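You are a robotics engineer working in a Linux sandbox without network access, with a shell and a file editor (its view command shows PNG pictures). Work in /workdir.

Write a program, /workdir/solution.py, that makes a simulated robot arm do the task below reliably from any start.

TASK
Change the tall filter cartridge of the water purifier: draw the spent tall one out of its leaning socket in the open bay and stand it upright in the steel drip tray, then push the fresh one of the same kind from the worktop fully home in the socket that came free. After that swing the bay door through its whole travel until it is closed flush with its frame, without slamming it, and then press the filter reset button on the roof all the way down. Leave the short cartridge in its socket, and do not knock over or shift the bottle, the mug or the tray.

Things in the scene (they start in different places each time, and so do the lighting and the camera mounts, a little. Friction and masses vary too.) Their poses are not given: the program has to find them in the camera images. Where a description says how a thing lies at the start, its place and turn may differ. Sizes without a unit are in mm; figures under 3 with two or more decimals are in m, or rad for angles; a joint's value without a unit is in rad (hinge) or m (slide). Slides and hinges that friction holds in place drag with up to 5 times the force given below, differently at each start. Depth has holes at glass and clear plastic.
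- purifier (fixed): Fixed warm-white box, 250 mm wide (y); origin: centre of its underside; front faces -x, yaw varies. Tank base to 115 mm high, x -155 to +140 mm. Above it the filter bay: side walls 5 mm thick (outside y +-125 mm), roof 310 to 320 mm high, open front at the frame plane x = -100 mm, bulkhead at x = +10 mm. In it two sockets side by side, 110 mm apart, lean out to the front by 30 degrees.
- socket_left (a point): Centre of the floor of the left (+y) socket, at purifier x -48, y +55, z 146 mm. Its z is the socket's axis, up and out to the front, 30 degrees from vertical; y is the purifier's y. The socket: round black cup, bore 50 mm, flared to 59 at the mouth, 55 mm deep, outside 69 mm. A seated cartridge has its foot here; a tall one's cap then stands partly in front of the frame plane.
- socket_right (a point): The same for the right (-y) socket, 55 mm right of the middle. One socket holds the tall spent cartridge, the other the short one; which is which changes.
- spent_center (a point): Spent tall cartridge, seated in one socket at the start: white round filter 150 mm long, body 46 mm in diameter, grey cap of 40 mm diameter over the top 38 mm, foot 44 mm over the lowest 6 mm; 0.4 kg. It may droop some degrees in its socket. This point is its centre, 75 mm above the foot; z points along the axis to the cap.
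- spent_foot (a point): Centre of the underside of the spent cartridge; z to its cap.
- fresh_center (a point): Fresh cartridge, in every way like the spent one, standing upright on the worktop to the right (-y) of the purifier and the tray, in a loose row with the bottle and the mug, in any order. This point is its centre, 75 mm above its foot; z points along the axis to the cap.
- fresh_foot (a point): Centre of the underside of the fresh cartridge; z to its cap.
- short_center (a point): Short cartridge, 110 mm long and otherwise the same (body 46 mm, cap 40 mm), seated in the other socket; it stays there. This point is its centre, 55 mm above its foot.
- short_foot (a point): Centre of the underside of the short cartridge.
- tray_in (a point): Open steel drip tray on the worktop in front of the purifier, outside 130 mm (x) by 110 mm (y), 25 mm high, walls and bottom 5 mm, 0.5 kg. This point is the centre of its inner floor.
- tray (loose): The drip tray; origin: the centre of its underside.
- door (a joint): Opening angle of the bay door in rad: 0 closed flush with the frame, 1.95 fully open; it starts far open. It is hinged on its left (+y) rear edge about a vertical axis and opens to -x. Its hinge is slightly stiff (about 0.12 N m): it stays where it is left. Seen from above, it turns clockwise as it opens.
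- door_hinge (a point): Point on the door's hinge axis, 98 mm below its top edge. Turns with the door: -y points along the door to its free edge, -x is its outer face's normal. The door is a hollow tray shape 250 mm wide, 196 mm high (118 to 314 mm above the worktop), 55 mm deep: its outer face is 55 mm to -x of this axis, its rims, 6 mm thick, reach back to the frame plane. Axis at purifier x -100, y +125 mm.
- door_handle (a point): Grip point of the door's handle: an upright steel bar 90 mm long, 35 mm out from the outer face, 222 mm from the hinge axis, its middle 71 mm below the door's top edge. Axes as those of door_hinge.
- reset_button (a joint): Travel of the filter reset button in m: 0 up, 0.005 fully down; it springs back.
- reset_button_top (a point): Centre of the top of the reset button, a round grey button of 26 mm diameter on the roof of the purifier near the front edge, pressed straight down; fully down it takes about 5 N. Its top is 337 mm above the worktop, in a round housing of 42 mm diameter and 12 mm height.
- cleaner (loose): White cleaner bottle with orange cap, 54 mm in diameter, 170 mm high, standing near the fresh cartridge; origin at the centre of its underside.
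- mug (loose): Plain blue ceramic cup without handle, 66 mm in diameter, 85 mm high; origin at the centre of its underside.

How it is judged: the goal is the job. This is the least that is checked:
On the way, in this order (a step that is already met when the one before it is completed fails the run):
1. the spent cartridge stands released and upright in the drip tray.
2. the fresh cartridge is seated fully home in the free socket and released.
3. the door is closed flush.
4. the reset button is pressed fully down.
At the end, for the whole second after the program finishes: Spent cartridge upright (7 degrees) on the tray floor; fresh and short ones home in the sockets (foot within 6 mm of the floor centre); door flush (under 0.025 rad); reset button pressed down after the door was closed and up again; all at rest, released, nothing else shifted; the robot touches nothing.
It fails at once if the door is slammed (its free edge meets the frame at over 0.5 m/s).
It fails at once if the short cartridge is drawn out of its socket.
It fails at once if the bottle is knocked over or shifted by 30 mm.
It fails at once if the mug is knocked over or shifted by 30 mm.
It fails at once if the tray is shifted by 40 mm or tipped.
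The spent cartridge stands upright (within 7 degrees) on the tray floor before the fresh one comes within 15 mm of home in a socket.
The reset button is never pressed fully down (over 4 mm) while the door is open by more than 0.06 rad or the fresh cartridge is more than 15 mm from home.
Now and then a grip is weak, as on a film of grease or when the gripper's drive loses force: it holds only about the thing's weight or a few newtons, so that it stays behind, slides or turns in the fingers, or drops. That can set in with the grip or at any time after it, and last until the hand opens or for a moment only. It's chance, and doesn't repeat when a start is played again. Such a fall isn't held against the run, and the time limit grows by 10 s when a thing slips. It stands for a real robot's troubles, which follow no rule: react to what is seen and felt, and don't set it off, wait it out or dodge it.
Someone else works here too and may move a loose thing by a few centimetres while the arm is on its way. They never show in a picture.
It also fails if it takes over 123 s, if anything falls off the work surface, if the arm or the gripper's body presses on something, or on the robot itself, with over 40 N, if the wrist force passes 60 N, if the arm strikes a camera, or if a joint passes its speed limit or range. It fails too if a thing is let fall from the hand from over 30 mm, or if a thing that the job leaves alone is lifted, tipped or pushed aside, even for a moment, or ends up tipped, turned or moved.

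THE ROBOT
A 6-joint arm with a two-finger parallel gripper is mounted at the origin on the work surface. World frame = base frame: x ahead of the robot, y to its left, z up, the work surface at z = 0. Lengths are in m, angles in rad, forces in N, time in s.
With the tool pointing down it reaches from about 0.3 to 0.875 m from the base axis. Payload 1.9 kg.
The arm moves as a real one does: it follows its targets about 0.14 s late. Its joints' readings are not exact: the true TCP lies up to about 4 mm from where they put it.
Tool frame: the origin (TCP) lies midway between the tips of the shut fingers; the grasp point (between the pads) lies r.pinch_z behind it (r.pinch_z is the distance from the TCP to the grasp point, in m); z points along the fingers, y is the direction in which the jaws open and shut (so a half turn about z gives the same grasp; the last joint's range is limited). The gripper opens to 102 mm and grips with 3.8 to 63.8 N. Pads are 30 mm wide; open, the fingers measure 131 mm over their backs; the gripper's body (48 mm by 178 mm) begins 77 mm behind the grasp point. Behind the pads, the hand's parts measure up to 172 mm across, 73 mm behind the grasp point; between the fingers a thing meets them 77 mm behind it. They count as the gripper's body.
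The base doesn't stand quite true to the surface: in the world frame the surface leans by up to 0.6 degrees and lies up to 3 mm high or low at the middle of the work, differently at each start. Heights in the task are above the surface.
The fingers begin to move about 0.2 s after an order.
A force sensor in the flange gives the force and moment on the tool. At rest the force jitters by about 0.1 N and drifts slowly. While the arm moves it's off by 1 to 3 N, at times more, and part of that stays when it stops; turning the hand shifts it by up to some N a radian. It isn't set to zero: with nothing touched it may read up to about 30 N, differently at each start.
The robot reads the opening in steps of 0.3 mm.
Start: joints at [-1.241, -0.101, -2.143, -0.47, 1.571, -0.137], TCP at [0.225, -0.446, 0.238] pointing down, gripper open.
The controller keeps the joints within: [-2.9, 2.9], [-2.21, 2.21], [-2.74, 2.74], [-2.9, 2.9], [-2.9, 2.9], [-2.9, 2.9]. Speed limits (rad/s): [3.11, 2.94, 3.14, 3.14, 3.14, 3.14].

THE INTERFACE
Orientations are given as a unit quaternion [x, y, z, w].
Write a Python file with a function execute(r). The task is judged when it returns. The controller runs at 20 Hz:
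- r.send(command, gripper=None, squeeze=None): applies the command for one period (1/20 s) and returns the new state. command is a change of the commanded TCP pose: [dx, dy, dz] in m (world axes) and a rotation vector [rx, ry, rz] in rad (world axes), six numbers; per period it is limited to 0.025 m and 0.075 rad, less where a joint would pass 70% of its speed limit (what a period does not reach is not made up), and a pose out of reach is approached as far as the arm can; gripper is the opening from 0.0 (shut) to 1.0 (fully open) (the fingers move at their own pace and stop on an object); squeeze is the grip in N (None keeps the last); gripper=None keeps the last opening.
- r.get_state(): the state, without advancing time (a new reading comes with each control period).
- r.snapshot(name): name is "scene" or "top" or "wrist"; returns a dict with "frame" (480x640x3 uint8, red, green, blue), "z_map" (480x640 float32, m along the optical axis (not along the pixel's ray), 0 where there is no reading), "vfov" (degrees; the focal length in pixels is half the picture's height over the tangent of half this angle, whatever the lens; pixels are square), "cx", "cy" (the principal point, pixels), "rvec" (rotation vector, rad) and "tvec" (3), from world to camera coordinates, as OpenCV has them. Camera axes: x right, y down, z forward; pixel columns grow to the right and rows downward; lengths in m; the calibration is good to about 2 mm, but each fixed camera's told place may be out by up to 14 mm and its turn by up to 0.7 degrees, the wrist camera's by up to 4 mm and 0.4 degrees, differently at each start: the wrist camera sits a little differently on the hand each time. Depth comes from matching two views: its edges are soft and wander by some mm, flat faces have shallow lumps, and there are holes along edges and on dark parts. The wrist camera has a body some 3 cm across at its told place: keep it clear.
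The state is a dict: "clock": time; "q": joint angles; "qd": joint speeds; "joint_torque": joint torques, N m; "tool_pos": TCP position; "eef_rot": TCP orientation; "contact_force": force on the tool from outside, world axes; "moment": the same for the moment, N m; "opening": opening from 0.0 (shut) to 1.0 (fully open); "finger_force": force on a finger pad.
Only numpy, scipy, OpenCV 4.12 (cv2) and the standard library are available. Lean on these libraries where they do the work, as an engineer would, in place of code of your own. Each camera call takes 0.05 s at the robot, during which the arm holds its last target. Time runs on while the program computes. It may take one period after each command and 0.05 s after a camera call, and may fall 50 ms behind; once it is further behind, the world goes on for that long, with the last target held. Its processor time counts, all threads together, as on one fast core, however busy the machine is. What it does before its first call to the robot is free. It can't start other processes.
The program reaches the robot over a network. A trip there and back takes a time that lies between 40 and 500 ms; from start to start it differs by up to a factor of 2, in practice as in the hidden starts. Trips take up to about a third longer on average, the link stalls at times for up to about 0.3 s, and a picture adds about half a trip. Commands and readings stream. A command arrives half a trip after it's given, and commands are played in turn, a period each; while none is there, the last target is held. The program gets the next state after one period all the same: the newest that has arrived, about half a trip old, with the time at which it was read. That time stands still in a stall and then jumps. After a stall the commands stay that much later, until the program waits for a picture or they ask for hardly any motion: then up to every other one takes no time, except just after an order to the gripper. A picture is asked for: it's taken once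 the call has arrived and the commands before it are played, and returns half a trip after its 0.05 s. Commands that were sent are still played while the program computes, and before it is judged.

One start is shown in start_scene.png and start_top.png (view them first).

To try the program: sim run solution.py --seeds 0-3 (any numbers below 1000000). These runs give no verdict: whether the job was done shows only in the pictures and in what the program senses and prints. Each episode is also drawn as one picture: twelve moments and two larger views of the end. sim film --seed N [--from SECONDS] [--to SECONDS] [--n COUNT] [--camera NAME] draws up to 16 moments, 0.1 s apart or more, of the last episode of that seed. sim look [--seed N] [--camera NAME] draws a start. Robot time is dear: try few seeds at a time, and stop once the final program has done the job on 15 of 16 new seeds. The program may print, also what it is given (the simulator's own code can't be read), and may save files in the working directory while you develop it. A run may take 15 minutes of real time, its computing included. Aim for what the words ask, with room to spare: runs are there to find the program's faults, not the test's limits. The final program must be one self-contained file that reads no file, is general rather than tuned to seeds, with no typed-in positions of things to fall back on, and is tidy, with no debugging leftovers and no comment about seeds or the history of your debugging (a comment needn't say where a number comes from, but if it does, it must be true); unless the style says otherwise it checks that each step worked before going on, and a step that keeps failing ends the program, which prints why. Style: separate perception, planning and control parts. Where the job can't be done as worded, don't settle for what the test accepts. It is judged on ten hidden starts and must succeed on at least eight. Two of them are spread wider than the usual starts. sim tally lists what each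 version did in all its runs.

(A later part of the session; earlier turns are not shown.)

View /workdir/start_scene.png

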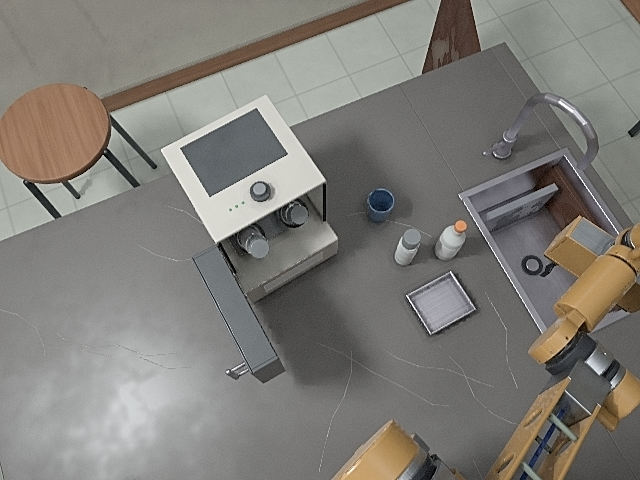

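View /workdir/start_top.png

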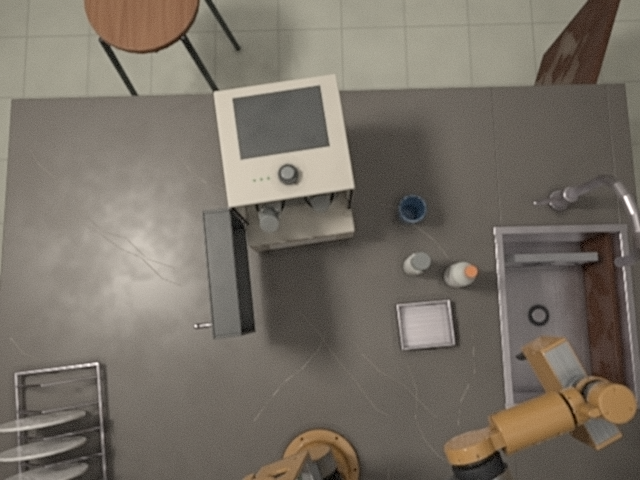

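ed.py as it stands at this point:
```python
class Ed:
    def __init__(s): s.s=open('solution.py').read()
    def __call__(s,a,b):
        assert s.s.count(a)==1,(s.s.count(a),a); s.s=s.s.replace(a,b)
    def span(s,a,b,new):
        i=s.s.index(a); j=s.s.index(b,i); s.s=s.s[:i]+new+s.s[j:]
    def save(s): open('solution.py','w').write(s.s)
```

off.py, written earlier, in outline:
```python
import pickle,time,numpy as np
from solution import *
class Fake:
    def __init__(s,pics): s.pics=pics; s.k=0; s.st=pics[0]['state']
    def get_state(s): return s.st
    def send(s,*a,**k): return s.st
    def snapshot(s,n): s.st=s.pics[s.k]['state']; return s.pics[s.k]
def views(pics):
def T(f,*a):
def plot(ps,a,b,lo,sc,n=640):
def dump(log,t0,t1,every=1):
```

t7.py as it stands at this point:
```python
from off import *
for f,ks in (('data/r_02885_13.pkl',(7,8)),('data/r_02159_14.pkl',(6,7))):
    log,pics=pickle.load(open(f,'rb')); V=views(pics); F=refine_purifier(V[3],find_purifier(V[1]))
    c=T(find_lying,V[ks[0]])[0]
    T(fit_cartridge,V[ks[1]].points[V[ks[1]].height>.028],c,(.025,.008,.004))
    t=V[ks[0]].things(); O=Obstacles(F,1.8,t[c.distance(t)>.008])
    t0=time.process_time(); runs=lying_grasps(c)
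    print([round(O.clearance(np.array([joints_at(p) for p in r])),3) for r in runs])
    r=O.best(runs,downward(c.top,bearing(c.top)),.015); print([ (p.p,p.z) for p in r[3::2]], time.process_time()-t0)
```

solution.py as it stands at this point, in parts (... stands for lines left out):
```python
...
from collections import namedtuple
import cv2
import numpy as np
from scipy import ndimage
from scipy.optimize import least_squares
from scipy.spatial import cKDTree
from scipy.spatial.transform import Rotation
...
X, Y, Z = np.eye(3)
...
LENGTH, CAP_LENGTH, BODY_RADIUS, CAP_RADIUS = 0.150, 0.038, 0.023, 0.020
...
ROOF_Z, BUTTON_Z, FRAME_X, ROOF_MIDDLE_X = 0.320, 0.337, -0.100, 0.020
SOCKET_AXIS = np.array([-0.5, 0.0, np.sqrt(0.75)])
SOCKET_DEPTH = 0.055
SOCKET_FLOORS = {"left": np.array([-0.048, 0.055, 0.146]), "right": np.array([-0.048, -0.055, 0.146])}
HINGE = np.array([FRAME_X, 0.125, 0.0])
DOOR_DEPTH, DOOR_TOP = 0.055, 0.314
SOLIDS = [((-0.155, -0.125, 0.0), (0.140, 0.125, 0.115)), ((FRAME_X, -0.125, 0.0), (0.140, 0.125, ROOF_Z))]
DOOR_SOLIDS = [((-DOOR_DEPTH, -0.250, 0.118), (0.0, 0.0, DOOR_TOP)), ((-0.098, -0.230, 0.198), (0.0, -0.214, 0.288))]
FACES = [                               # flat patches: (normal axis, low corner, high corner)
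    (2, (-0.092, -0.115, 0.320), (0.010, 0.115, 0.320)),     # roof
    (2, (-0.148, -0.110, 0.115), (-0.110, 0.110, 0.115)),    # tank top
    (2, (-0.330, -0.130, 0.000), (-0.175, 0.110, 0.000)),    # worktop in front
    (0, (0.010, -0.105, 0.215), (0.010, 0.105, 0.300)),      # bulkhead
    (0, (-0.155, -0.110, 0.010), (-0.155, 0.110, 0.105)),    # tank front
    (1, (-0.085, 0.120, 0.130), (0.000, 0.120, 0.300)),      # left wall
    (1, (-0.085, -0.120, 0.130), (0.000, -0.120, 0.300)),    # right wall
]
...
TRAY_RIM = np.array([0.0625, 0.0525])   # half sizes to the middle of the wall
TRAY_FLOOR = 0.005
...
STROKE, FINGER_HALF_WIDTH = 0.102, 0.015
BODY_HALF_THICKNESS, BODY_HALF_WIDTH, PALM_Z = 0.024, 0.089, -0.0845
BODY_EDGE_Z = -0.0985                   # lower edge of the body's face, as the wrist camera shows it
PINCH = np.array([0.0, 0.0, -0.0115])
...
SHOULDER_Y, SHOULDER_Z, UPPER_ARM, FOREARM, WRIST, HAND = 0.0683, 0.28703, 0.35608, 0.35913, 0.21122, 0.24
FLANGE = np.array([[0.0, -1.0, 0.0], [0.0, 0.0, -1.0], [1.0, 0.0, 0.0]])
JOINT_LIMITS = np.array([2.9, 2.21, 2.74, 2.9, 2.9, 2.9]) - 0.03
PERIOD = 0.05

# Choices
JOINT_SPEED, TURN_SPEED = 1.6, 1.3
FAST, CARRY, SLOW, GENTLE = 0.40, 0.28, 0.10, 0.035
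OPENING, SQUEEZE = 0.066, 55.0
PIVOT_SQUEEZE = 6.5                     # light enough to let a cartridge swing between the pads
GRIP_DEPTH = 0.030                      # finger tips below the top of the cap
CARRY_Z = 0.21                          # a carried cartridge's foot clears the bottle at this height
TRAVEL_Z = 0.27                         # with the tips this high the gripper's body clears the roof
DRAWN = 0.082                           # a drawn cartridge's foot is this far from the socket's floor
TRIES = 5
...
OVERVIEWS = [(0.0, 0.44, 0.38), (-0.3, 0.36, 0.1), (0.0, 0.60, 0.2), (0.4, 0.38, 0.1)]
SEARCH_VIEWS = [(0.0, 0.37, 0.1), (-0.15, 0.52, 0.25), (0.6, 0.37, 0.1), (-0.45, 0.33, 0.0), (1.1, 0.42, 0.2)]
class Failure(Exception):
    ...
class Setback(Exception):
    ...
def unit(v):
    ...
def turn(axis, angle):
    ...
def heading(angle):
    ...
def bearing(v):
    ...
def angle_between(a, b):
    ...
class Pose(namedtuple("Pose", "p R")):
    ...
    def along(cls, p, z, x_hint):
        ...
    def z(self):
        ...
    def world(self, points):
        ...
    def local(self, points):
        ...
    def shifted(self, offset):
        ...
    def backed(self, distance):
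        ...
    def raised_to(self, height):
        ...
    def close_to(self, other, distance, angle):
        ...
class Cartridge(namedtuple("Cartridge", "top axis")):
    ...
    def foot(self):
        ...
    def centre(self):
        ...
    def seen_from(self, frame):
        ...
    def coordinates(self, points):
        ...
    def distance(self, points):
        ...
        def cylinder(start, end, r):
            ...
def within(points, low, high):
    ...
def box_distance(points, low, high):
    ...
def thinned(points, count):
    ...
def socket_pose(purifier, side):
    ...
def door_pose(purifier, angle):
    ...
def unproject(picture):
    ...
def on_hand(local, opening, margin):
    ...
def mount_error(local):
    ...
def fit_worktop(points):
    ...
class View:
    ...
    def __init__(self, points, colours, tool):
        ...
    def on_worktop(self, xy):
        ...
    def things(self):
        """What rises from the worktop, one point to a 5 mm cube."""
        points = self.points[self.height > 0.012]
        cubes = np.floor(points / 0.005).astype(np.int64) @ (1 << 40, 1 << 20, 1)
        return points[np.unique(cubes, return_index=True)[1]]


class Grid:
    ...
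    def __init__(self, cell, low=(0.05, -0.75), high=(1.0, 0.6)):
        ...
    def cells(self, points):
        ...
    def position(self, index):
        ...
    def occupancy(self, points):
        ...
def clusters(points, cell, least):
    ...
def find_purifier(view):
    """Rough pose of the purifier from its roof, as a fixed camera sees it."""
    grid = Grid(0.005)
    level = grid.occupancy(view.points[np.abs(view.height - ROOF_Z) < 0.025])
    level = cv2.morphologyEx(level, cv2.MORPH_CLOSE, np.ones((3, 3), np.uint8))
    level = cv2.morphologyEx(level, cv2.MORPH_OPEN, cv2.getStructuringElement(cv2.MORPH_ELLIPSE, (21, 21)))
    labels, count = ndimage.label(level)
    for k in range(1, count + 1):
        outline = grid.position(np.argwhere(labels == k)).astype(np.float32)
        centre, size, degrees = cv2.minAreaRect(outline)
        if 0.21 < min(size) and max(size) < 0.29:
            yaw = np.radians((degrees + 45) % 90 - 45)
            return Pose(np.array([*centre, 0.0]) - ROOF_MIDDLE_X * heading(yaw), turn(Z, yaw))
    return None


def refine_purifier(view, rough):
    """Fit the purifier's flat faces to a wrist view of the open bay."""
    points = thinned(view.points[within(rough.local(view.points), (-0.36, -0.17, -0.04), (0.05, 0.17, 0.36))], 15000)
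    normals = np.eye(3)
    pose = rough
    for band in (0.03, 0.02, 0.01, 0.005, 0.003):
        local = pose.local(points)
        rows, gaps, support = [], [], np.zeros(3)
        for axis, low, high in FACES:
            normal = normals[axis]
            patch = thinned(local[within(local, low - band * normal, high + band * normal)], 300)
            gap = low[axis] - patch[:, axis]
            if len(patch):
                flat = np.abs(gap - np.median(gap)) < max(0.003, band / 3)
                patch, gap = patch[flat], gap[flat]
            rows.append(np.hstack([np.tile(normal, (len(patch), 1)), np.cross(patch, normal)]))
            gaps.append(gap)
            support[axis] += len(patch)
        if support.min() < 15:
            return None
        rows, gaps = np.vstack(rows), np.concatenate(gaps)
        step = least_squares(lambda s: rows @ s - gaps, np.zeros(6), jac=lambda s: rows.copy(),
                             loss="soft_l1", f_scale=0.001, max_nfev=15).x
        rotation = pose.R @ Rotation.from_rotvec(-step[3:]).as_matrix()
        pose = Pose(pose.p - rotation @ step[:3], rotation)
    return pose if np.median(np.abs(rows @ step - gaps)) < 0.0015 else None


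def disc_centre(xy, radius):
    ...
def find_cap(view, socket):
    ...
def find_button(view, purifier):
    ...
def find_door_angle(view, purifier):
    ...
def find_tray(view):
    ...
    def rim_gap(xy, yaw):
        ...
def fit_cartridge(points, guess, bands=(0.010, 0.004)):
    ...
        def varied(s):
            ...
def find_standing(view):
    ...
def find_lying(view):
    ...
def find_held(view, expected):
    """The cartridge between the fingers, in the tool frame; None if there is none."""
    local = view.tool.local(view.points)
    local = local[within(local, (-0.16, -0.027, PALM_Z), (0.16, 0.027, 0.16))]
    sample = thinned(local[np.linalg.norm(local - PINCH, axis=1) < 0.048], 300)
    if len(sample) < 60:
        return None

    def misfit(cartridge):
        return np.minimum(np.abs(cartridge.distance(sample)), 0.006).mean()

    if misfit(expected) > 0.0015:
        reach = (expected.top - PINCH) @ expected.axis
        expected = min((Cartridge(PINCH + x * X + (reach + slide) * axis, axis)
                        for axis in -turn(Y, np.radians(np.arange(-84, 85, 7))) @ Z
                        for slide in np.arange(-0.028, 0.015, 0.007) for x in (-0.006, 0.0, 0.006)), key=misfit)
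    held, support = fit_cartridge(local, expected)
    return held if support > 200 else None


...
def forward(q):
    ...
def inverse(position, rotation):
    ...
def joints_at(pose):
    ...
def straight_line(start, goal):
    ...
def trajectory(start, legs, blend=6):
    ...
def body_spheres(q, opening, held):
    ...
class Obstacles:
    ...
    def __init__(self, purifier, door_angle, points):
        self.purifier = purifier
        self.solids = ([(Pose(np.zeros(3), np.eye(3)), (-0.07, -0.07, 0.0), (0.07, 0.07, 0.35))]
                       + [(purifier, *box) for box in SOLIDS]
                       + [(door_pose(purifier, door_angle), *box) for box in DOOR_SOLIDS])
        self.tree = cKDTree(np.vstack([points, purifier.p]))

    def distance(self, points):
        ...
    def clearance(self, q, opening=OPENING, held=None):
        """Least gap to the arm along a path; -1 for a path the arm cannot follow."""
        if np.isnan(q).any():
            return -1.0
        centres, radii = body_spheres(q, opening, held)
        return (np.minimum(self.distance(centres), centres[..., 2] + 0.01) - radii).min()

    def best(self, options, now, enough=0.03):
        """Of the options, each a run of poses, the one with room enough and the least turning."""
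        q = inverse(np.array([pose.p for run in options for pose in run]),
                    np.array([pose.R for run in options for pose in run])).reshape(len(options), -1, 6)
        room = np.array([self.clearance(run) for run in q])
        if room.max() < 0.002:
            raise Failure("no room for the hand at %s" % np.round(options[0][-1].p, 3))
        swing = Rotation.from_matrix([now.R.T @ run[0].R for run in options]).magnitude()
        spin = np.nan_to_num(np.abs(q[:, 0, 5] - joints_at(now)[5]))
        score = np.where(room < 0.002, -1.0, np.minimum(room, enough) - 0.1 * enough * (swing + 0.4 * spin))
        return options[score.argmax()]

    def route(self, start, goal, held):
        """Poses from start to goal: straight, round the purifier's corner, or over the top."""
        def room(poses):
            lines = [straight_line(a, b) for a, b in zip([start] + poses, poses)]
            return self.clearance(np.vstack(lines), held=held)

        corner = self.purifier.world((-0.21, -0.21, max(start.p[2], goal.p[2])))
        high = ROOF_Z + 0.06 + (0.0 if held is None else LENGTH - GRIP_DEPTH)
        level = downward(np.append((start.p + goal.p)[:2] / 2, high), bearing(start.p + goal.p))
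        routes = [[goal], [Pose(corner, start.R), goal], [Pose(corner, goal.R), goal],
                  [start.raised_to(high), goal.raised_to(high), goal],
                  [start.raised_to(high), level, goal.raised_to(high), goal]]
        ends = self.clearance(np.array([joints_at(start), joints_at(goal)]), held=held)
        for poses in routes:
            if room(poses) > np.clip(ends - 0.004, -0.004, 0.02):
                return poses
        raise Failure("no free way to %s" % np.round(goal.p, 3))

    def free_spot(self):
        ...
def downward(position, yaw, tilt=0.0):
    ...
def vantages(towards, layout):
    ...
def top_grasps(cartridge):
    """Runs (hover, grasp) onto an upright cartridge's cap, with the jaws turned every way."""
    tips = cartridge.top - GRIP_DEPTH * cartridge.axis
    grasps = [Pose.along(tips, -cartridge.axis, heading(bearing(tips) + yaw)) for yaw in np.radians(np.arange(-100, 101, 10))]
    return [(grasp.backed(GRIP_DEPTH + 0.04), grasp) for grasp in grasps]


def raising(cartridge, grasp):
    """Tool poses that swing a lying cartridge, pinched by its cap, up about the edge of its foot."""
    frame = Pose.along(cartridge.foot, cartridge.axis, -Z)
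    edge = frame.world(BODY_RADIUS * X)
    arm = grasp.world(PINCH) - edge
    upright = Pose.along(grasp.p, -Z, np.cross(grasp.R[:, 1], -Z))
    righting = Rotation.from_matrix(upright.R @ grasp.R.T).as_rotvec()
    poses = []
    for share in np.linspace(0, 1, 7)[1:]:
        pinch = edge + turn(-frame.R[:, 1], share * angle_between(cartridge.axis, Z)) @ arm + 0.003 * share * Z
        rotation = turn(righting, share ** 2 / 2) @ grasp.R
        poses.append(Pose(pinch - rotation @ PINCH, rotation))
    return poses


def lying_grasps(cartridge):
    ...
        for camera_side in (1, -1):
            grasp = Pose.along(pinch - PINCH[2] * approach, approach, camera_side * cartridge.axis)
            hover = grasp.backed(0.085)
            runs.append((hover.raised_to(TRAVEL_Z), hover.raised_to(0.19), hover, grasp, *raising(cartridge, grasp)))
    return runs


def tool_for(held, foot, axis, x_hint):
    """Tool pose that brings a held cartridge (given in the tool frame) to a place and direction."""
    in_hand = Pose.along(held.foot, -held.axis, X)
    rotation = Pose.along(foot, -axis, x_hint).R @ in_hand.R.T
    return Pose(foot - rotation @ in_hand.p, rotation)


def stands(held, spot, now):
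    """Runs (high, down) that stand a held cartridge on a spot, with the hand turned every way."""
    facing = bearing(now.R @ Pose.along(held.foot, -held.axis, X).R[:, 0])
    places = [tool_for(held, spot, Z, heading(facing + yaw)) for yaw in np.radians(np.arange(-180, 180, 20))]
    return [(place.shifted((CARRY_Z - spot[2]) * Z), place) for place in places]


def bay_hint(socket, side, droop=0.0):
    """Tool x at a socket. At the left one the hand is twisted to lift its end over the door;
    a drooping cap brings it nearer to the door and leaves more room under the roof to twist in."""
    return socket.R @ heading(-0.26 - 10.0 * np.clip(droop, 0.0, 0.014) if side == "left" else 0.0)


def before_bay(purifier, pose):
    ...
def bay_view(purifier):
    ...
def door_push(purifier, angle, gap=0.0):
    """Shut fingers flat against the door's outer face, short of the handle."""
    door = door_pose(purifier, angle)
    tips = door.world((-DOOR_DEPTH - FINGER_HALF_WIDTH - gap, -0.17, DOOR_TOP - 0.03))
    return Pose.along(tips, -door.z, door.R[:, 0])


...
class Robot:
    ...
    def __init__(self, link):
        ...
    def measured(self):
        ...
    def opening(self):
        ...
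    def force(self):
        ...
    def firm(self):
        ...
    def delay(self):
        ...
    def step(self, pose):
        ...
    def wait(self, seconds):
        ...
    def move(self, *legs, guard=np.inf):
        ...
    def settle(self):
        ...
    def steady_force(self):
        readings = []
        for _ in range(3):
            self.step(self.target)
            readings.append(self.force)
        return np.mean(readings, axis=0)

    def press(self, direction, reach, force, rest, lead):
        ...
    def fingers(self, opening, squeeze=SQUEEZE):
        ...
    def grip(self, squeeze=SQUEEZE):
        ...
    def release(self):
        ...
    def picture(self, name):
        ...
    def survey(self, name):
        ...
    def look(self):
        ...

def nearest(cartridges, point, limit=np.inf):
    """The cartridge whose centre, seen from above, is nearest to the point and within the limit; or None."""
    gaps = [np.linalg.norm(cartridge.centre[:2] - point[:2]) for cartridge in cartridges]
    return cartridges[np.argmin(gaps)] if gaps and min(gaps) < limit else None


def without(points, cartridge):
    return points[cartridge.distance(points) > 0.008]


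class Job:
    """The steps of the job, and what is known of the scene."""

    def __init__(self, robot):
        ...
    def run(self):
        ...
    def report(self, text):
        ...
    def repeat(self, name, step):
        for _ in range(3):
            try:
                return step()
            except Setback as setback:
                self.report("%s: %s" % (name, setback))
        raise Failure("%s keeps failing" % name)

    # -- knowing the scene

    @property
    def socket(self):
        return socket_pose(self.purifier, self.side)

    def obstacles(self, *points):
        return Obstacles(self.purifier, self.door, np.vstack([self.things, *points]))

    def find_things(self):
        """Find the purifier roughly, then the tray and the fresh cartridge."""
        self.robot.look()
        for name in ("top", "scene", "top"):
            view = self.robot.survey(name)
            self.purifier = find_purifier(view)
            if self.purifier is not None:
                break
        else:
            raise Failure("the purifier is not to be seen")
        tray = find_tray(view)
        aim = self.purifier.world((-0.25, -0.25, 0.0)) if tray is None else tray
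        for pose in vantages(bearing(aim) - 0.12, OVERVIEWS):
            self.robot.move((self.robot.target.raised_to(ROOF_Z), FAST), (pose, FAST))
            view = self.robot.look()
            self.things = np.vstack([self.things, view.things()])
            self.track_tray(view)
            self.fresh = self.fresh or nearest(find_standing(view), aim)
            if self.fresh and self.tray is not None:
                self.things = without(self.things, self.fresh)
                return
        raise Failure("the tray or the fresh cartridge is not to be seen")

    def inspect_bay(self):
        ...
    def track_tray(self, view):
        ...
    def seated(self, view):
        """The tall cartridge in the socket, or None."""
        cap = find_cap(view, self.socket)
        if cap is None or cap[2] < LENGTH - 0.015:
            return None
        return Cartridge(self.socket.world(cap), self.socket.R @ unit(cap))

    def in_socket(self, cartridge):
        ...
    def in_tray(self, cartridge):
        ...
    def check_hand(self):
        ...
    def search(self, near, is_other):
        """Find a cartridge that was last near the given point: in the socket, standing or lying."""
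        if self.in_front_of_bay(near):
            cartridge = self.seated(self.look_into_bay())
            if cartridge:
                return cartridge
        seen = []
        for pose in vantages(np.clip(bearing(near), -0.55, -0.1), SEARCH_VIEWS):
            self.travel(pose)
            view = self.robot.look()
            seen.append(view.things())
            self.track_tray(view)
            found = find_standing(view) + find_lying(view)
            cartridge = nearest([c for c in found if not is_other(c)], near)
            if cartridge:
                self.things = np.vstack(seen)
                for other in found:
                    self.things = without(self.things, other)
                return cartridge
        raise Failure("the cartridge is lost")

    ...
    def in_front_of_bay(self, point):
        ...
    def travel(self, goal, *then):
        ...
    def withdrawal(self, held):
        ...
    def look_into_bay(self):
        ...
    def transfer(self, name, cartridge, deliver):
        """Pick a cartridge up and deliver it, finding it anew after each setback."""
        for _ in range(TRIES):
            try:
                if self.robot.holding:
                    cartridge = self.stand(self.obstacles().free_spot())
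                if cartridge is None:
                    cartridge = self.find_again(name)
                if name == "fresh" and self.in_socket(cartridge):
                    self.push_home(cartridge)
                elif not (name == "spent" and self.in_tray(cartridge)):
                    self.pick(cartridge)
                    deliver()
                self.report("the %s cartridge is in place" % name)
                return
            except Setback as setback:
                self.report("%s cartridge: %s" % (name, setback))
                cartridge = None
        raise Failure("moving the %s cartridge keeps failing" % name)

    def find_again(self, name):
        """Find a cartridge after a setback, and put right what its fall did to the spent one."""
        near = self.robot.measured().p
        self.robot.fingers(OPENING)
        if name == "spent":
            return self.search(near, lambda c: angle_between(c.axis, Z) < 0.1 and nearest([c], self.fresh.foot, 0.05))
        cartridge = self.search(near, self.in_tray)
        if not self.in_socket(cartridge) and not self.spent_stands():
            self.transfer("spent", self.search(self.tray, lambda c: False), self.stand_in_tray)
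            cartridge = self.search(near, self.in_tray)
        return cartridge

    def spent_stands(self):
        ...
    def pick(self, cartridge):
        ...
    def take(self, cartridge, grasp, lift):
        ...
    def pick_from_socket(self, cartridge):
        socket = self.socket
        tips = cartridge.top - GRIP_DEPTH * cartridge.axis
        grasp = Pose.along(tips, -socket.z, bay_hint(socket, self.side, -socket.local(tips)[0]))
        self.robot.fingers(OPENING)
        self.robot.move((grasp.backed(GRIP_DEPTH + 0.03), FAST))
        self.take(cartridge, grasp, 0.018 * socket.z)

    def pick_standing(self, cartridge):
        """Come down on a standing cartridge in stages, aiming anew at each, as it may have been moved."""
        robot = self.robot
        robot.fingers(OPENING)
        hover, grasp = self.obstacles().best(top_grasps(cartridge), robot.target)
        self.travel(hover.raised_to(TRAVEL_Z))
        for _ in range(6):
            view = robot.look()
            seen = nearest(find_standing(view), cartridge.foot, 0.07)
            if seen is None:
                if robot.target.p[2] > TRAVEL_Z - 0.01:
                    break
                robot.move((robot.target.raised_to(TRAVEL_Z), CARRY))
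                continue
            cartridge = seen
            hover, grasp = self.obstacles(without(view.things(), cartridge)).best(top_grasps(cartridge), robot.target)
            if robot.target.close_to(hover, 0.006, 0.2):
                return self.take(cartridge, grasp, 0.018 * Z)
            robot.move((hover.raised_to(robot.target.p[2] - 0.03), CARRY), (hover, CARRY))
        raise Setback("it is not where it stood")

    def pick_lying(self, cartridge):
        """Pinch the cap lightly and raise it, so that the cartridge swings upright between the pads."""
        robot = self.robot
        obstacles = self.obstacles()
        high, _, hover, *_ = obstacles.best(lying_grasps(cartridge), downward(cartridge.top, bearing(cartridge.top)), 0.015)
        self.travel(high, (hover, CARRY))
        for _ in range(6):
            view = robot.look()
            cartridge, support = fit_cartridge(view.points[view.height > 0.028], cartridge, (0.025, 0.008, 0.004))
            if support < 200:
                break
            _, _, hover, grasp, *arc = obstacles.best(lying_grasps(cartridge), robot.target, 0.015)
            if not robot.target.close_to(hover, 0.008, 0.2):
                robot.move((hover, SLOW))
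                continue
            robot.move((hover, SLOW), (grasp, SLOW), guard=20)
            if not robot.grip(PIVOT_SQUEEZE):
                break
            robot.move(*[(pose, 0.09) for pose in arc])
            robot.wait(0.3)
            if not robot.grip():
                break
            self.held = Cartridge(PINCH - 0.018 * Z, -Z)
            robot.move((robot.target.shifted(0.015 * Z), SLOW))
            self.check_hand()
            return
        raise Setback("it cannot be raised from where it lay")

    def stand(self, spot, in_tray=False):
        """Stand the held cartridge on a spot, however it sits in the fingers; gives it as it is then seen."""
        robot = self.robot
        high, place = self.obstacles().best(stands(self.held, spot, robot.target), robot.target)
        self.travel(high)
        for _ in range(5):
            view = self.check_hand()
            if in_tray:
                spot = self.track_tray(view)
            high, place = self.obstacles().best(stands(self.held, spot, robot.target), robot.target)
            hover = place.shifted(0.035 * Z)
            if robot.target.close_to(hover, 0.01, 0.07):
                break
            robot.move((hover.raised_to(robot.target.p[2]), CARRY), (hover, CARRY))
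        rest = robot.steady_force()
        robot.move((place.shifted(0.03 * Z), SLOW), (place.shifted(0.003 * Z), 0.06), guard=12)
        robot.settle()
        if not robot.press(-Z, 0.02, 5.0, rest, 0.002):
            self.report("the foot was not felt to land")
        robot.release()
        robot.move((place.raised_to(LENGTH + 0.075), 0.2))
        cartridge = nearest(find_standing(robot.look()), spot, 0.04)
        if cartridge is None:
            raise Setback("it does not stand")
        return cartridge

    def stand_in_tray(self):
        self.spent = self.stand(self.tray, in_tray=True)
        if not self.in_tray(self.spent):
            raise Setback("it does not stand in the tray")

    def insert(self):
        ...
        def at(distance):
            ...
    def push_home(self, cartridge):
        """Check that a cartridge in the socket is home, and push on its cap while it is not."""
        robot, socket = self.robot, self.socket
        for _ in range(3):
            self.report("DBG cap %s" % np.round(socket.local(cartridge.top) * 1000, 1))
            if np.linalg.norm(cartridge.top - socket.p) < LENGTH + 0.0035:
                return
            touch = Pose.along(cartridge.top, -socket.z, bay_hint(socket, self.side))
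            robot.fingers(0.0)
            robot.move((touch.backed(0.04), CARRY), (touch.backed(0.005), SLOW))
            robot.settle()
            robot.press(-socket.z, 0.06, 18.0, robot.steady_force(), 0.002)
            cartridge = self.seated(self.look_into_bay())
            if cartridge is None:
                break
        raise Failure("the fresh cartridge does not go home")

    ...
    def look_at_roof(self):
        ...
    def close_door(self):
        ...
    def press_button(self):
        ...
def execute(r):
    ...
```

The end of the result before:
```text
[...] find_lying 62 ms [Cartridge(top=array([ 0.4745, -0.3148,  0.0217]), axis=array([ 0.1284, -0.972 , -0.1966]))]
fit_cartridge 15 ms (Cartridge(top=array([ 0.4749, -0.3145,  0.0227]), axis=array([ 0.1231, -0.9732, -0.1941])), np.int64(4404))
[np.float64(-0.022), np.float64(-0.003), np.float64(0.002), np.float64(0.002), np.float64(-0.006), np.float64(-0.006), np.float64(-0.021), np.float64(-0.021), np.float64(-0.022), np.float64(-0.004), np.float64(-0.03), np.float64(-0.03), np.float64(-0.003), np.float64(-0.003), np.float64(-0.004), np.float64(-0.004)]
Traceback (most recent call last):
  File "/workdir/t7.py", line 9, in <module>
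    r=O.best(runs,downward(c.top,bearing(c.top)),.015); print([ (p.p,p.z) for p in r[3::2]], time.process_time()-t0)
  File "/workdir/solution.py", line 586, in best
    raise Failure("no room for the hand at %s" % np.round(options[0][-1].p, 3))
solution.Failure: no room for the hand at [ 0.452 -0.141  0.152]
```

```bash
cd /workdir; python3 - <<'E'
from ed import Ed
e=Ed()
e.span('def raising','def tool_for','''def raising(cartridge, grasp, drag):
    """Tool poses that swing a lying cartridge, pinched by its cap, up about the edge of its foot.

    The foot is drawn along by the share `drag` of the way to where the cap lay.
    """
    frame = Pose.along(cartridge.foot, cartridge.axis, -Z)
    edge = frame.world(BODY_RADIUS * X)
    arm = grasp.world(PINCH) - edge
    upright = Pose.along(grasp.p, -Z, np.cross(grasp.R[:, 1], -Z))
    shares = np.linspace(0, 1, 7)[1:]
    pinches = edge + turn(-frame.R[:, 1], shares * angle_between(cartridge.axis, Z)) @ arm + np.outer(shares, 0.003 * Z)
    pinches[:, :2] += drag * (grasp.world(PINCH) - pinches)[:, :2]
    rotations = turn(Rotation.from_matrix(upright.R @ grasp.R.T).as_rotvec(), shares ** 2 / 2) @ grasp.R
    return [Pose(pinch - rotation @ PINCH, rotation) for pinch, rotation in zip(pinches, rotations)]


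def lying_grasps(cartridge, drag):
    """Runs (high, lower, hover, grasp, raising...) onto a lying cartridge's cap, the hand leaning various ways."""
    across = Pose.along(cartridge.top, -cartridge.axis, -Z)
    pinch = cartridge.top - 0.018 * cartridge.axis
    runs = []
    for roll, lean in ((0, 0), (0.25, 0), (-0.25, 0), (0.45, 0), (-0.45, 0), (0, 0.3), (0, -0.3), (0, -0.6)):
        approach = across.R @ (np.cos(lean) * heading(roll) + np.sin(lean) * Z)
        for camera_side in (1, -1):
            grasp = Pose.along(pinch + 0.009 * approach, approach, camera_side * cartridge.axis)
            hover = grasp.backed(0.085)
            runs.append((hover.raised_to(TRAVEL_Z), hover.raised_to(0.19), hover, grasp, *raising(cartridge, grasp, drag)))
    return runs


def plan_raising(cartridge, obstacles, now):
    """The best run for raising a lying cartridge, dragging its foot no more than need be."""
    for drag in (0.0, 0.45):
        try:
            return obstacles.best(lying_grasps(cartridge, drag), now, 0.012, NARROW)
        except Failure:
            continue
    return obstacles.best(lying_grasps(cartridge, 0.9), now, 0.012, NARROW)


''')
e("def best(self, options, now, enough=0.03):","def best(self, options, now, enough=0.03, opening=OPENING):")
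e("[self.clearance(run) for run in q]","[self.clearance(run, opening) for run in q]")
e("if room.max() < 0.002:","if room.max() < 0:")
e("np.where(room < 0.002,","np.where(room < 0,")
e("OPENING, SQUEEZE = 0.066, 55.0","OPENING, NARROW = 0.066, 0.056\nSQUEEZE = 55.0")
e("obstacles.best(lying_grasps(cartridge), downward(cartridge.top, bearing(cartridge.top)), 0.015)\n","plan_raising(cartridge, obstacles, downward(cartridge.top, bearing(cartridge.top)))\n        robot.fingers(NARROW)\n")
e("obstacles.best(lying_grasps(cartridge), robot.target, 0.015)","plan_raising(cartridge, obstacles, robot.target)")
e('''            robot.move((hover, SLOW), (grasp, SLOW), guard=20)
''','''            robot.move((hover, SLOW), (grasp.backed(0.025), SLOW))
            robot.settle()
            robot.press(grasp.z, 0.025, 8.0, robot.steady_force(), 0.003)
''')
e.save()
E
sed -i 's/runs=lying_grasps(c)/runs=lying_grasps(c,.45)/; s/for p in r\])),3)/for p in r]),NARROW),3).real/; s/O.best(runs,downward(c.top,bearing(c.top)),.015)/plan_raising(c,O,downward(c.top,bearing(c.top)))/' t7.py; python3 t7.py
echo "{5:(1,3.0,'drop',.25),7:(1,3.9,'drop',.25),8:(2,4.0,'drop',.25),9:(2,4.9,'drop',.25)}" > inject.txt; sim run dev.py --seeds 5,7,8,9
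```

```text
find_lying 31 ms [Cartridge(top=array([0.3412, 0.0514, 0.0237]), axis=array([-0.9918, -0.1275,  0.0025]))]
fit_cartridge 9 ms (Cartridge(top=array([0.3419, 0.0535, 0.0235]), axis=array([-0.9917, -0.1288, -0.0025])), np.int64(4066))
[-1.0, -1.0, -1.0, -1.0, -1.0, np.float64(0.014), -1.0, np.float64(0.008), -1.0, np.float64(0.008), -1.0, -1.0, -1.0, np.float64(0.022), -1.0, np.float64(0.001)]
[(array([0.3596, 0.0498, 0.0155]), array([ 0.0533, -0.4317, -0.9004])), (array([0.3897, 0.0539, 0.0789]), array([ 0.0505, -0.4092, -0.911 ])), (array([0.4466, 0.062 , 0.1185]), array([ 0.042 , -0.3403, -0.9394])), (array([0.5152, 0.0722, 0.1241]), array([ 0.0273, -0.2214, -0.9748]))] 0.040076679000000004
find_lying 66 ms [Cartridge(top=array([ 0.4745, -0.3148,  0.0217]), axis=array([ 0.1284, -0.972 , -0.1966]))]
fit_cartridge 17 ms (Cartridge(top=array([ 0.4749, -0.3145,  0.0227]), axis=array([ 0.1231, -0.9732, -0.1941])), np.int64(4404))
[np.float64(-0.022), np.float64(-0.002), np.float64(0.002), np.float64(0.003), np.float64(-0.008), np.float64(-0.008), np.float64(-0.015), np.float64(-0.015), np.float64(-0.02), np.float64(-0.008), np.float64(-0.028), np.float64(-0.028), np.float64(-0.003), np.float64(-0.003), np.float64(-0.005), np.float64(-0.005)]
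[(array([ 0.4698, -0.2959,  0.0167]), array([-0.2702,  0.1565, -0.95  ])), (array([ 0.467 , -0.274 ,  0.0926]), array([-0.2558,  0.1479, -0.9554])), (array([ 0.4597, -0.2148,  0.1434]), array([-0.2119,  0.1219, -0.9697])), (array([ 0.4504, -0.1383,  0.1523]), array([-0.1373,  0.0784, -0.9874]))] 0.07698867199999992
seed 5: ran (75.17 s, 0.66 s of it while the program computed)
  peaks (forces smoothed over 0.04 s; joint_speed as a share of its limit): {'wrist_N': 24.14, 'joint_speed': 0.51}
  printed:
      4.9 s  the spent cartridge is in the left socket
      8.6 s  DBG held [ -4.1  -0.1 -27.1] [-3.7  0.3]
    INJECT 9.7 {'gripper': 0.5}
     10.7 s  spent cartridge: the cartridge slipped out of the fingers
     26.1 s  DBG held [ -9.    0.6 -25.3] [-4.  2.]
     28.8 s  DBG held [ -9.    0.5 -25.4] [-4.1  2.2]
     30.5 s  DBG held [ -9.1   0.3 -25.3] [-4.   1.8]
     35.4 s  the spent cartridge is in place
     41.4 s  DBG held [ -1.2   0.1 -29.4] [0.1 0.5]
     45.4 s  DBG held [ -1.3   0.  -29.5] [0.2 0.6]
     55.1 s  DBG cap [-14.7  -0.7 152.4]
     55.1 s  the fresh cartridge is in place
     63.1 s  DBG door True [-2.4 -2.1 -0.2]
     65.1 s  the door is shut (0.002 rad)
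     73.6 s  the button was pressed to its stop, 5.7 mm below its seen top
     73.6 s  done
    data/r_02885_17.pkl
seed 7: ran (78.65 s, 0.74 s of it while the program computed)
  peaks (forces smoothed over 0.04 s; joint_speed as a share of its limit): {'wrist_N': 20.45, 'joint_speed': 0.5}
  printed:
      4.9 s  the spent cartridge is in the right socket
      8.6 s  DBG held [ -2.8  -0.7 -30.1] [-0.9 -1.2]
    INJECT 10.6 {'gripper': 0.5}
     11.8 s  DBG held [-16.2  -1.1 -91.9] [-24.1  -0.8]
     11.9 s  spent cartridge: the cartridge slipped out of the fingers
     26.8 s  DBG held [  6.8  -0.4 -26.8] [-1.4 -0.5]
     29.2 s  DBG held [  6.9  -0.4 -26.7] [-1.1 -0.4]
     30.9 s  DBG held [  6.9  -0.7 -26.7] [-1.2 -0.6]
     35.6 s  the spent cartridge is in place
     41.7 s  DBG held [ -1.6  -0.6 -30. ] [-0.  -0.7]
     45.9 s  DBG held [ -1.6  -0.8 -30.1] [ 0.2 -0.8]
     55.9 s  DBG cap [ -5.4   2.1 150.2]
     55.9 s  the fresh cartridge is in place
     67.0 s  DBG door True [ 1.6 -2.2 -0.3]
     69.1 s  the door is shut (-0.004 rad)
     77.1 s  the button was pressed to its stop, 3.9 mm below its seen top
     77.1 s  done
    data/r_02159_18.pkl
seed 8: ran (90.05 s, 0.62 s of it while the program computed)
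  peaks (forces smoothed over 0.04 s; joint_speed as a share of its limit): {'wrist_N': 22.77, 'joint_speed': 0.51}; upsets: ['fresh was moved 16 mm at 20.3 s']
  printed:
      4.8 s  the spent cartridge is in the right socket
      8.5 s  DBG held [ -3.4  -0.3 -29.2] [-1.5  0.1]
     11.0 s  DBG held [ -3.3  -0.2 -29.2] [-1.5  0.1]
     12.7 s  DBG held [ -3.4  -0.1 -29.2] [-1.4  0.4]
     17.3 s  the spent cartridge is in place
     24.7 s  DBG held [ -1.4  -0.2 -29.9] [-0.4  0.7]
    INJECT 26.9 {'gripper': 0.5}
     27.9 s  fresh cartridge: the cartridge slipped out of the fingers
     42.6 s  DBG held [-11.1  -0.8 -20.5] [-22.1  -1.7]
     42.6 s  fresh cartridge: it sits askew in the fingers
     44.6 s  DBG held [-11.1  -0.9 -20.5] [-22.4  -1.7]
     46.2 s  DBG held [-11.2  -0.6 -20.5] [-22.5  -1.6]
     56.4 s  DBG held [ -2.2  -0.  -29.9] [-0.2  0.4]
     59.2 s  DBG held [ -2.1   0.1 -29.9] [0.1 0.7]
     68.8 s  DBG cap [-12.3   1.3 152.1]
     68.8 s  the fresh cartridge is in place
     78.5 s  DBG door True [ 0.2 -2.  -0. ]
     80.6 s  the door is shut (-0.002 rad)
     88.5 s  the button was pressed to its stop, 4.7 mm below its seen top
     88.5 s  done
    data/r_03868_19.pkl
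seed 9: ran (89.63 s, 0.66 s of it while the program computed)
  peaks (forces smoothed over 0.04 s; joint_speed as a share of its limit): {'wrist_N': 22.45, 'joint_speed': 0.51}; upsets: ['fresh was moved 22 mm at 19.0 s']
  printed:
      4.4 s  the spent cartridge is in the right socket
      8.0 s  DBG held [ -6.   -0.1 -25. ] [-3.3  0.1]
     10.5 s  DBG held [ -5.9  -0.3 -25. ] [-3.3 -0.3]
     12.1 s  DBG held [ -5.9  -0.3 -25. ] [-3.2 -0.2]
     16.6 s  the spent cartridge is in place
     23.3 s  DBG held [ -2.1  -0.1 -28.9] [0.  0.2]
     26.7 s  DBG held [ -1.9  -0.3 -29. ] [ 0.4 -0.1]
    INJECT 26.7 {'gripper': 0.5}
     27.5 s  fresh cartridge: the cartridge slipped out of the fingers
     41.5 s  DBG held [  9.6  -2.1 -21.6] [15.8 -0.4]
     41.5 s  fresh cartridge: it sits askew in the fingers
     44.5 s  DBG held [  9.5  -1.  -21.7] [16.  -0.1]
     46.0 s  DBG held [  9.4  -1.1 -21.7] [15.9  0.2]
     55.9 s  DBG held [ -0.5  -0.2 -29.1] [0.  0.4]
     59.3 s  DBG held [ -0.5  -0.3 -29.1] [0.2 0.3]
     68.5 s  DBG cap [-13.    1.8 151.9]
     68.5 s  the fresh cartridge is in place
     78.1 s  DBG door True [-1.  -0.6 -0.9]
     80.0 s  the door is shut (-0.006 rad)
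     88.2 s  the button was pressed to its stop, 5.7 mm below its seen top
     88.2 s  done
    data/r_01157_20.pkl
seed 5 drawn, picture: /workdir/pics/film_26_5.png
seed 7 drawn, picture: /workdir/pics/film_26_7.png
seed 8 drawn, picture: /workdir/pics/film_26_8.png
seed 9 drawn, picture: /workdir/pics/film_26_9.png
4 run
```

```bash
cd /workdir; sim film --seed 9 --from 26.5 --to 52 --n 16; cat > t8.py <<'E'
from off import *
import glob
rng=np.random.default_rng(0)
seen=set()
for f in sorted(glob.glob('data/r_*')):
    if f[7:12] in seen: continue
    log,pics=pickle.load(open(f,'rb'))
    if len(pics)<12: continue
    seen.add(f[7:12]); V=views(pics); P=find_purifier(V[1]); F=refine_purifier(V[3],P)
    bad=[]
    for k in range(12):
        d=np.r_[rng.uniform(-.035,.035,2),0]; y=rng.uniform(-.1,.1)
        G=refine_purifier(V[3],Pose(np.r_[F.p[:2],0]+d,turn(Z,bearing(F.R[:,0])+y)))
        if G is None or np.linalg.norm(G.p-F.p)>.002: bad.append((None if G is None else 'WRONG',np.round(d[:2]*1e3),round(y,2)))
    out=[]
    for v in (V[3],V[-3]):
      for s in SOCKET_FLOORS:
        S=socket_pose(F,s); c=find_cap(v,S)
        if c is not None and c[2]>.135:
            g,n=fit_cartridge(v.points,Cartridge(S.world(c),S.R@unit(c))); out+= [np.round(c*1e3,1),np.round(S.local(g.top)*1e3,1),np.round(S.local(g.foot)*1e3,1)]
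    T_=V[2].things(); L=V[2].tool.local(T_)
    print(f,'P',F.p[:2],round(bearing(F.R[:,0]),2),'rough err',np.round((P.p-F.p)[:2]*1e3),round(bearing(P.R[:,0])-bearing(F.R[:,0]),3),'strays',(T_[:,2]>.35).sum(),'door',round(find_door_angle(V[3],F),2),'tray-hinge',np.linalg.norm((find_tray(V[2])-F.world(HINGE))[:2]).round(3),bad,'\n   ',*out)
E
python3 t8.py
```

```text
picture: /workdir/pics/part_1_9.png
data/r_00216_11.pkl P [0.6852 0.0608] -0.12 rough err [-16.  11.] -0.001 strays 0 door 1.73 tray-hinge 0.544 [(None, array([ 25., -33.]), 0.05)] 
    [ -3.8   1.5 150. ] [ -6.5  -0.1 149.5] [5.9 4.1 0.1] [-13.1   1.1 151.8] [-16.2  -0.7 150.5] [4.  2.5 1.9]
data/r_00921_3.pkl P [0.6905 0.043 ] -0.09 rough err [5. 6.] 0.014 strays 0 door 1.63 tray-hinge 0.34 [] 
    [-14.5  -0.4 152.2] [-16.8   0.6 150.9] [ 2.3 -0.9  2.1] [-13.7  -0.5 151.9] [-16.9   0.6 150.8] [4.1 0.  2.3]
data/r_01157_10.pkl P [0.7134 0.0426] 0.13 rough err [11. 13.] -0.002 strays 0 door 1.61 tray-hinge 0.389 [(None, array([ 30., -27.]), 0.05), (None, array([30., 33.]), -0.1)] 
    [ -4.6   1.2 150.2] [ -6.8   0.2 149.9] [ 1.2 -0.9  0.1] [-13.2   3.  151.9] [-16.1   0.9 150.5] [4.  2.3 1.8]
data/r_01331_15.pkl P [0.7138 0.0651] -0.09 rough err [-5.  5.] 0.022 strays 0 door 1.71 tray-hinge 0.439 [(None, array([-32.,  16.]), 0.02), (None, array([32., -9.]), 0.01)] 
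    [-13.1   0.9 152.3] [-16.5   0.2 150.9] [ 3.9 -0.2  2.3] [-13.3  -0.8 152.2] [-17.1  -2.7 150.8] [5.6 1.3 2.6]
data/r_02159_18.pkl P [0.7032 0.101 ] -0.04 rough err [-8. -1.] 0.041 strays 0 door 1.67 tray-hinge 0.496 [] 
    [ -1.4   1.4 149.5] [ -2.7  -1.4 149.3] [ 5.8  3.7 -0.4] [ -5.4   2.1 150.2] [ -7.2  -0.1 149.8] [2.4 1.5 0.2]
data/r_02667_1.pkl P [0.704  0.0439] -0.11 rough err [ 4. -2.] 0.015 strays 0 door 1.58 tray-hinge 0.458 [(None, array([  2., -29.]), 0.1), (None, array([  5., -35.]), 0.05), (None, array([33.,  6.]), -0.04)] 
    [ -2.9   0.7 149.8] [ -4.4  -0.8 149.6] [-2.   2.6 -0.3]
data/r_02885_17.pkl P [0.7098 0.0928] -0.02 rough err [-2. -0.] 0.024 strays 0 door 1.63 tray-hinge 0.43 [(None, array([19., 29.]), -0.07), (None, array([-30., -30.]), 0.07), (None, array([11., 29.]), -0.09)] 
    [ -7.6  -1.1 151.1] [ -9.3   1.2 150.6] [-1.2 -2.7  0.9] [-14.7  -0.7 152.4] [-18.4  -0.1 151. ] [ 3.  -1.3  2.5]
data/r_02892_12.pkl P [0.7158 0.0373] -0.07 rough err [-3.  3.] 0.067 strays 0 door 1.67 tray-hinge 0.391 [(None, array([35., 20.]), -0.0)] 
    [-12.9   0.  151.8] [-15.4  -0.1 150.6] [5.6 1.4 2.1] [-12.1   2.  151.7] [-14.4   0.7 150.5] [ 5.2 -1.1  1.8]
data/r_03475_2.pkl P [0.6995 0.1068] 0.19 rough err [-10.  19.] 0.001 strays 0 door 1.75 tray-hinge 0.396 [] 
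    [-13.   -1.7 151.8] [-15.7  -1.8 150.6] [5.5 2.8 2.2] [ -5.7   0.1 150.2] [ -5.7   2.4 149.9] [-2.3 -3.5  0.1]
data/r_03868_19.pkl P [0.6931 0.1084] 0.13 rough err [-0. -3.] 0.003 strays 0 door 1.66 tray-hinge 0.342 [(None, array([  4., -34.]), 0.04)] 
    [ -2.8   0.6 150. ] [ -5.   -0.9 149.7] [7.  0.3 0.2] [-12.3   1.3 152.1] [-15.4   0.2 150.8] [4.2 0.9 2.1]
data/r_04278_4.pkl P [0.6832 0.0393] 0.07 rough err [-3. -5.] 0.01 strays 0 door 1.71 tray-hinge 0.385 [(None, array([-21.,  31.]), -0.07)] 
    [-14.6  -1.5 152.2] [-16.9   0.5 150.7] [ 4.  -2.   2.1] [-12.6   0.1 151.8] [-14.1   2.7 150.8] [ 4.3 -1.2  2. ]
data/r_04983_16.pkl P [0.6999 0.0492] 0.0 rough err [-2.  3.] -0.0 strays 0 door 1.83 tray-hinge 0.416 [(None, array([-28., -35.]), -0.04), (None, array([ 34., -16.]), 0.07), (None, array([15., 34.]), 0.01)] 
    [ -5.1  -1.5 150.3] [ -5.8   0.5 150. ] [4.5 0.5 0.4] [-12.   -0.7 151.6] [-14.7  -0.4 150.5] [4.  1.2 1.7]
```

View /workdir/pics/part_1_9.png

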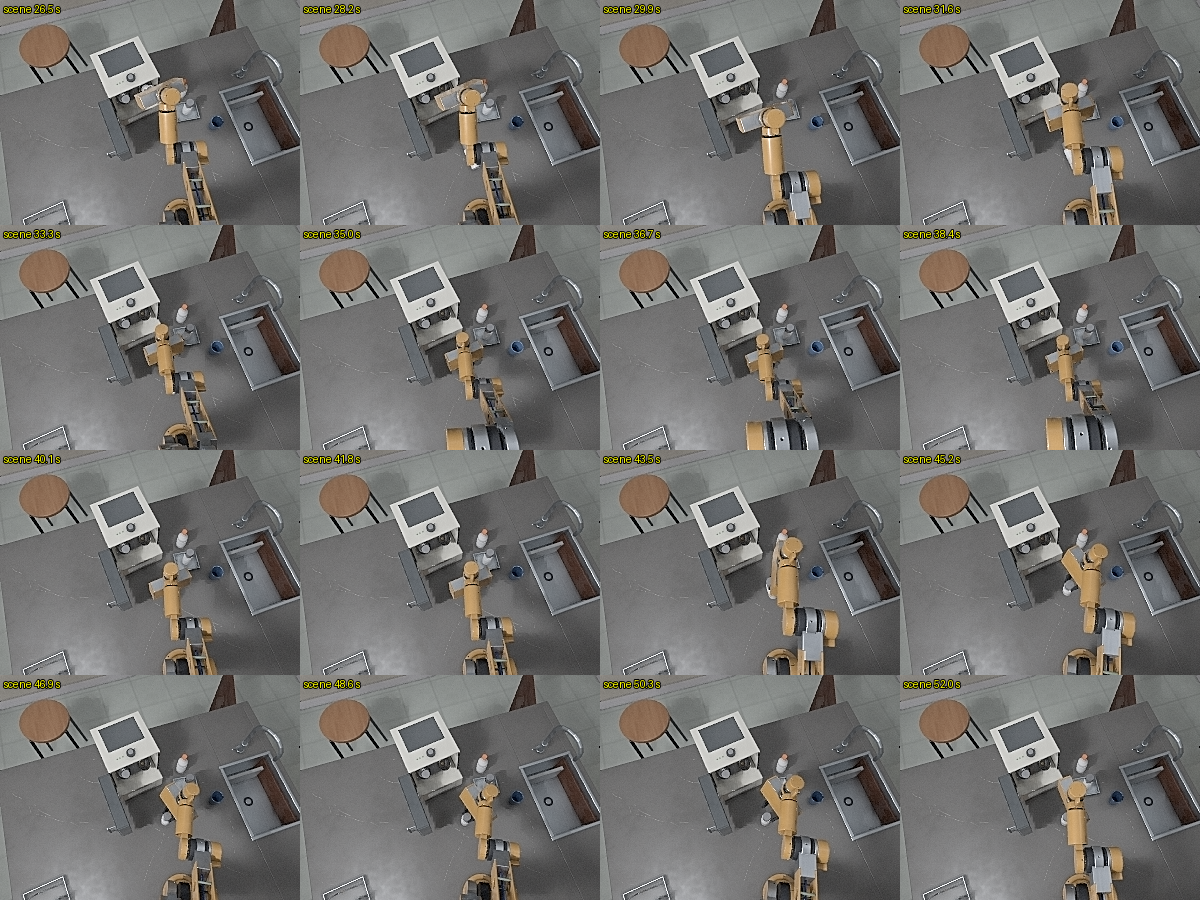

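```bash
cd /workdir; python3 - <<'E'
from ed import Ed
e=Ed()
e('''def refine_purifier(view, rough):
    """Fit the purifier's flat faces to a wrist view of the open bay."""
''','''def refine_purifier(view, rough):
    """Exact pose of the purifier from a wrist view of the open bay, sought about the rough one."""
    for offset in (0 * X, Y, -Y, X, -X, X + Y, X - Y, Y - X, -X - Y):
        pose = fit_faces(view, rough.shifted(0.025 * offset))
        if pose is not None:
            return pose
    return None


def fit_faces(view, rough):
    """Fit the purifier's flat faces to the points; None if they do not fit."""
''')
e("    level = cv2.morphologyEx(level, cv2.MORPH_OPEN,","    level = ndimage.binary_fill_holes(level).astype(np.uint8)\n    level = cv2.morphologyEx(level, cv2.MORPH_OPEN,")
e('''        return Cartridge(self.socket.world(cap), self.socket.R @ unit(cap))
''','''        return fit_cartridge(view.points, Cartridge(self.socket.world(cap), self.socket.R @ unit(cap)))[0]
''')
e('''        """What rises from the worktop, one point to a 5 mm cube."""
        points = self.points[self.height > 0.012]
''','''        """What rises from the worktop, one point to a 5 mm cube."""
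        points = self.points[self.height > 0.012]
        points = points[~within(self.tool.local(points), (-0.04, -0.1, -HAND), (0.04, 0.1, 0.01))]
''')
e('''        self.tree = cKDTree(np.vstack([points, purifier.p]))''','''        points = points[~within(purifier.local(points), (-0.165, -0.135, -0.1), (0.15, 0.135, 0.4))]
        self.tree = cKDTree(np.vstack([points, purifier.p]))''')
e("np.clip(ends - 0.004, -0.004, 0.02)","min(ends - 0.004, 0.02)")
e('''    held, support = fit_cartridge(local, expected)
    return held if support > 200 else None''','''    held, support = fit_cartridge(local, expected)
    depth, off_axis = held.coordinates(PINCH[None])
    return held if support > 200 and -0.015 < depth[0] < 0.05 and off_axis[0] < 0.022 else None''')
e('''    """Shut fingers flat against the door's outer face, short of the handle."""''','''    """Shut fingers against the door's outer face, short of the handle; they turn with it while the wrist has range to spare."""''')
e("return Pose.along(tips, -door.z, door.R[:, 0])","return Pose.along(tips, -door.z, door_pose(purifier, min(angle, 1.4)).R[:, 0])")
e('''def bay_hint(''','''def tray_spot(tray, purifier):
    """Where in the tray to stand the cartridge: in its middle, unless the door would sweep that."""
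    away = (tray - purifier.world(HINGE)) * (1, 1, 0)
    return tray + np.clip(0.295 - np.linalg.norm(away), 0.0, 0.018) * unit(away)


def bay_hint(''')
e("spot = self.track_tray(view)","spot = tray_spot(self.track_tray(view), self.purifier)")
e('''def without(points, cartridge):
    return points[cartridge.distance(points) > 0.008]''','''def without(points, cartridge, margin=0.008):
    return points[cartridge.distance(points) > margin]''')
e("                self.things = without(self.things, self.fresh)\n","")
e('''                self.things = np.vstack(seen)
                for other in found:
                    self.things = without(self.things, other)
''','''                self.things = without(np.vstack(seen), cartridge)
''')
e('''        robot.fingers(OPENING)
        hover, grasp = self.obstacles().best(top_grasps''','''        robot.fingers(OPENING)
        self.things = without(self.things, cartridge, 0.03)
        hover, grasp = self.obstacles().best(top_grasps''')
e('''            hover, grasp = self.obstacles(without(view.things(), cartridge)).best(top_grasps(cartridge), robot.target)
''','''            self.things = without(np.vstack([self.things, view.things()]), cartridge)
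            hover, grasp = self.obstacles().best(top_grasps(cartridge), robot.target)
''')
e('''    def obstacles(self, *points):
        return Obstacles(self.purifier, self.door, np.vstack([self.things, *points]))''','''    def obstacles(self):
        return Obstacles(self.purifier, self.door, self.things)''')
e('''            raise Setback("it does not stand in the tray")
''','''            raise Setback("it does not stand in the tray")
        self.things = np.vstack([self.things, self.robot.last_view.things()])
''')
e.span("                if self.robot.holding:\n                    cartridge = self.stand(","                self.report(\"the %s cartridge is in place",'''                if self.robot.holding and name == "fresh":
                    cartridge = self.stand(self.obstacles().free_spot())
                if self.robot.holding:
                    deliver()
                else:
                    cartridge = cartridge or self.find_again(name)
                    if name == "fresh" and self.in_socket(cartridge):
                        self.push_home(cartridge)
                    elif not (name == "spent" and self.in_tray(cartridge)):
                        self.pick(cartridge)
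                        deliver()
''')
e.span("        for _ in range(3):\n            self.report(\"DBG cap","            touch = Pose.along(cartridge.top",'''        for tolerance in (0.003, 0.004, 0.004):
            proud = socket.local(cartridge.top)[2] - LENGTH
            if proud < tolerance:
                return self.report("its cap is %+.1f mm from the height of a seated one" % (1000 * proud))
''')
e.save()
E
cat > t9.py <<'E'
from off import *
import itertools,collections
bad=collections.defaultdict(list); n=0; qm=np.zeros(6)
for x,y,yaw,door in itertools.product((.62,.65,.70,.76),(-.03,.07,.18),(-.35,0,.35),(1.5,1.95)):
    F=Pose(np.array([x,y,0]),turn(Z,yaw)); O=Obstacles(F,door,np.zeros((0,3))); n+=1
    def chk(name,poses):
        try:
            q=trajectory(poses[0],[(p,.3) for p in poses[1:]]); np.maximum(qm,np.abs(q).max(0),out=qm)
        except Failure: bad[name].append((x,y,yaw,door))
    held=Cartridge(-.03*Z,-Z)
    for side in SOCKET_FLOORS:
        S=socket_pose(F,side)
        at=lambda d,dr=0: tool_for(held,S.world((-dr,0,d)),S.z,bay_hint(S,side,dr))
        chk('bay'+side,[bay_view(F),at(.06,.014),at(0,.014),at(DRAWN,.014)])
        chk('stage'+side,[at(DRAWN,.014),before_bay(F,at(DRAWN,.014))])
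        try:
            for fx,fy in ((.66,y-.26),(.33,-.42),(.62,-.45)):
                st=downward(np.array([fx,fy,.33]),-.4)
                if O.clearance(joints_at(st)[None],held=held)>0: O.route(st,before_bay(F,at(DRAWN)),held)
        except Failure: bad['route'+side].append((x,y,yaw,door))
    s=door_push(F,door,.03)
    chk('door',[bay_view(F),s.shifted(.085*Z),s]+[door_push(F,a) for a in np.linspace(door,0,12)])
    chk('button',[door_push(F,0),downward(F.world((-.135,0,.4)),yaw),downward(F.world((-.052,0,.33)),yaw)])
print(n,qm)
for k,v in bad.items(): print(k,len(v),v[:14])
E
python3 t9.py
```

```text
72 [0.7652 0.9036 2.7062 1.3878 2.0461 2.4726]
stageleft 2 [(0.62, -0.03, 0, 1.5), (0.62, -0.03, 0, 1.95)]
stageright 2 [(0.62, 0.07, 0, 1.5), (0.62, 0.07, 0, 1.95)]
```

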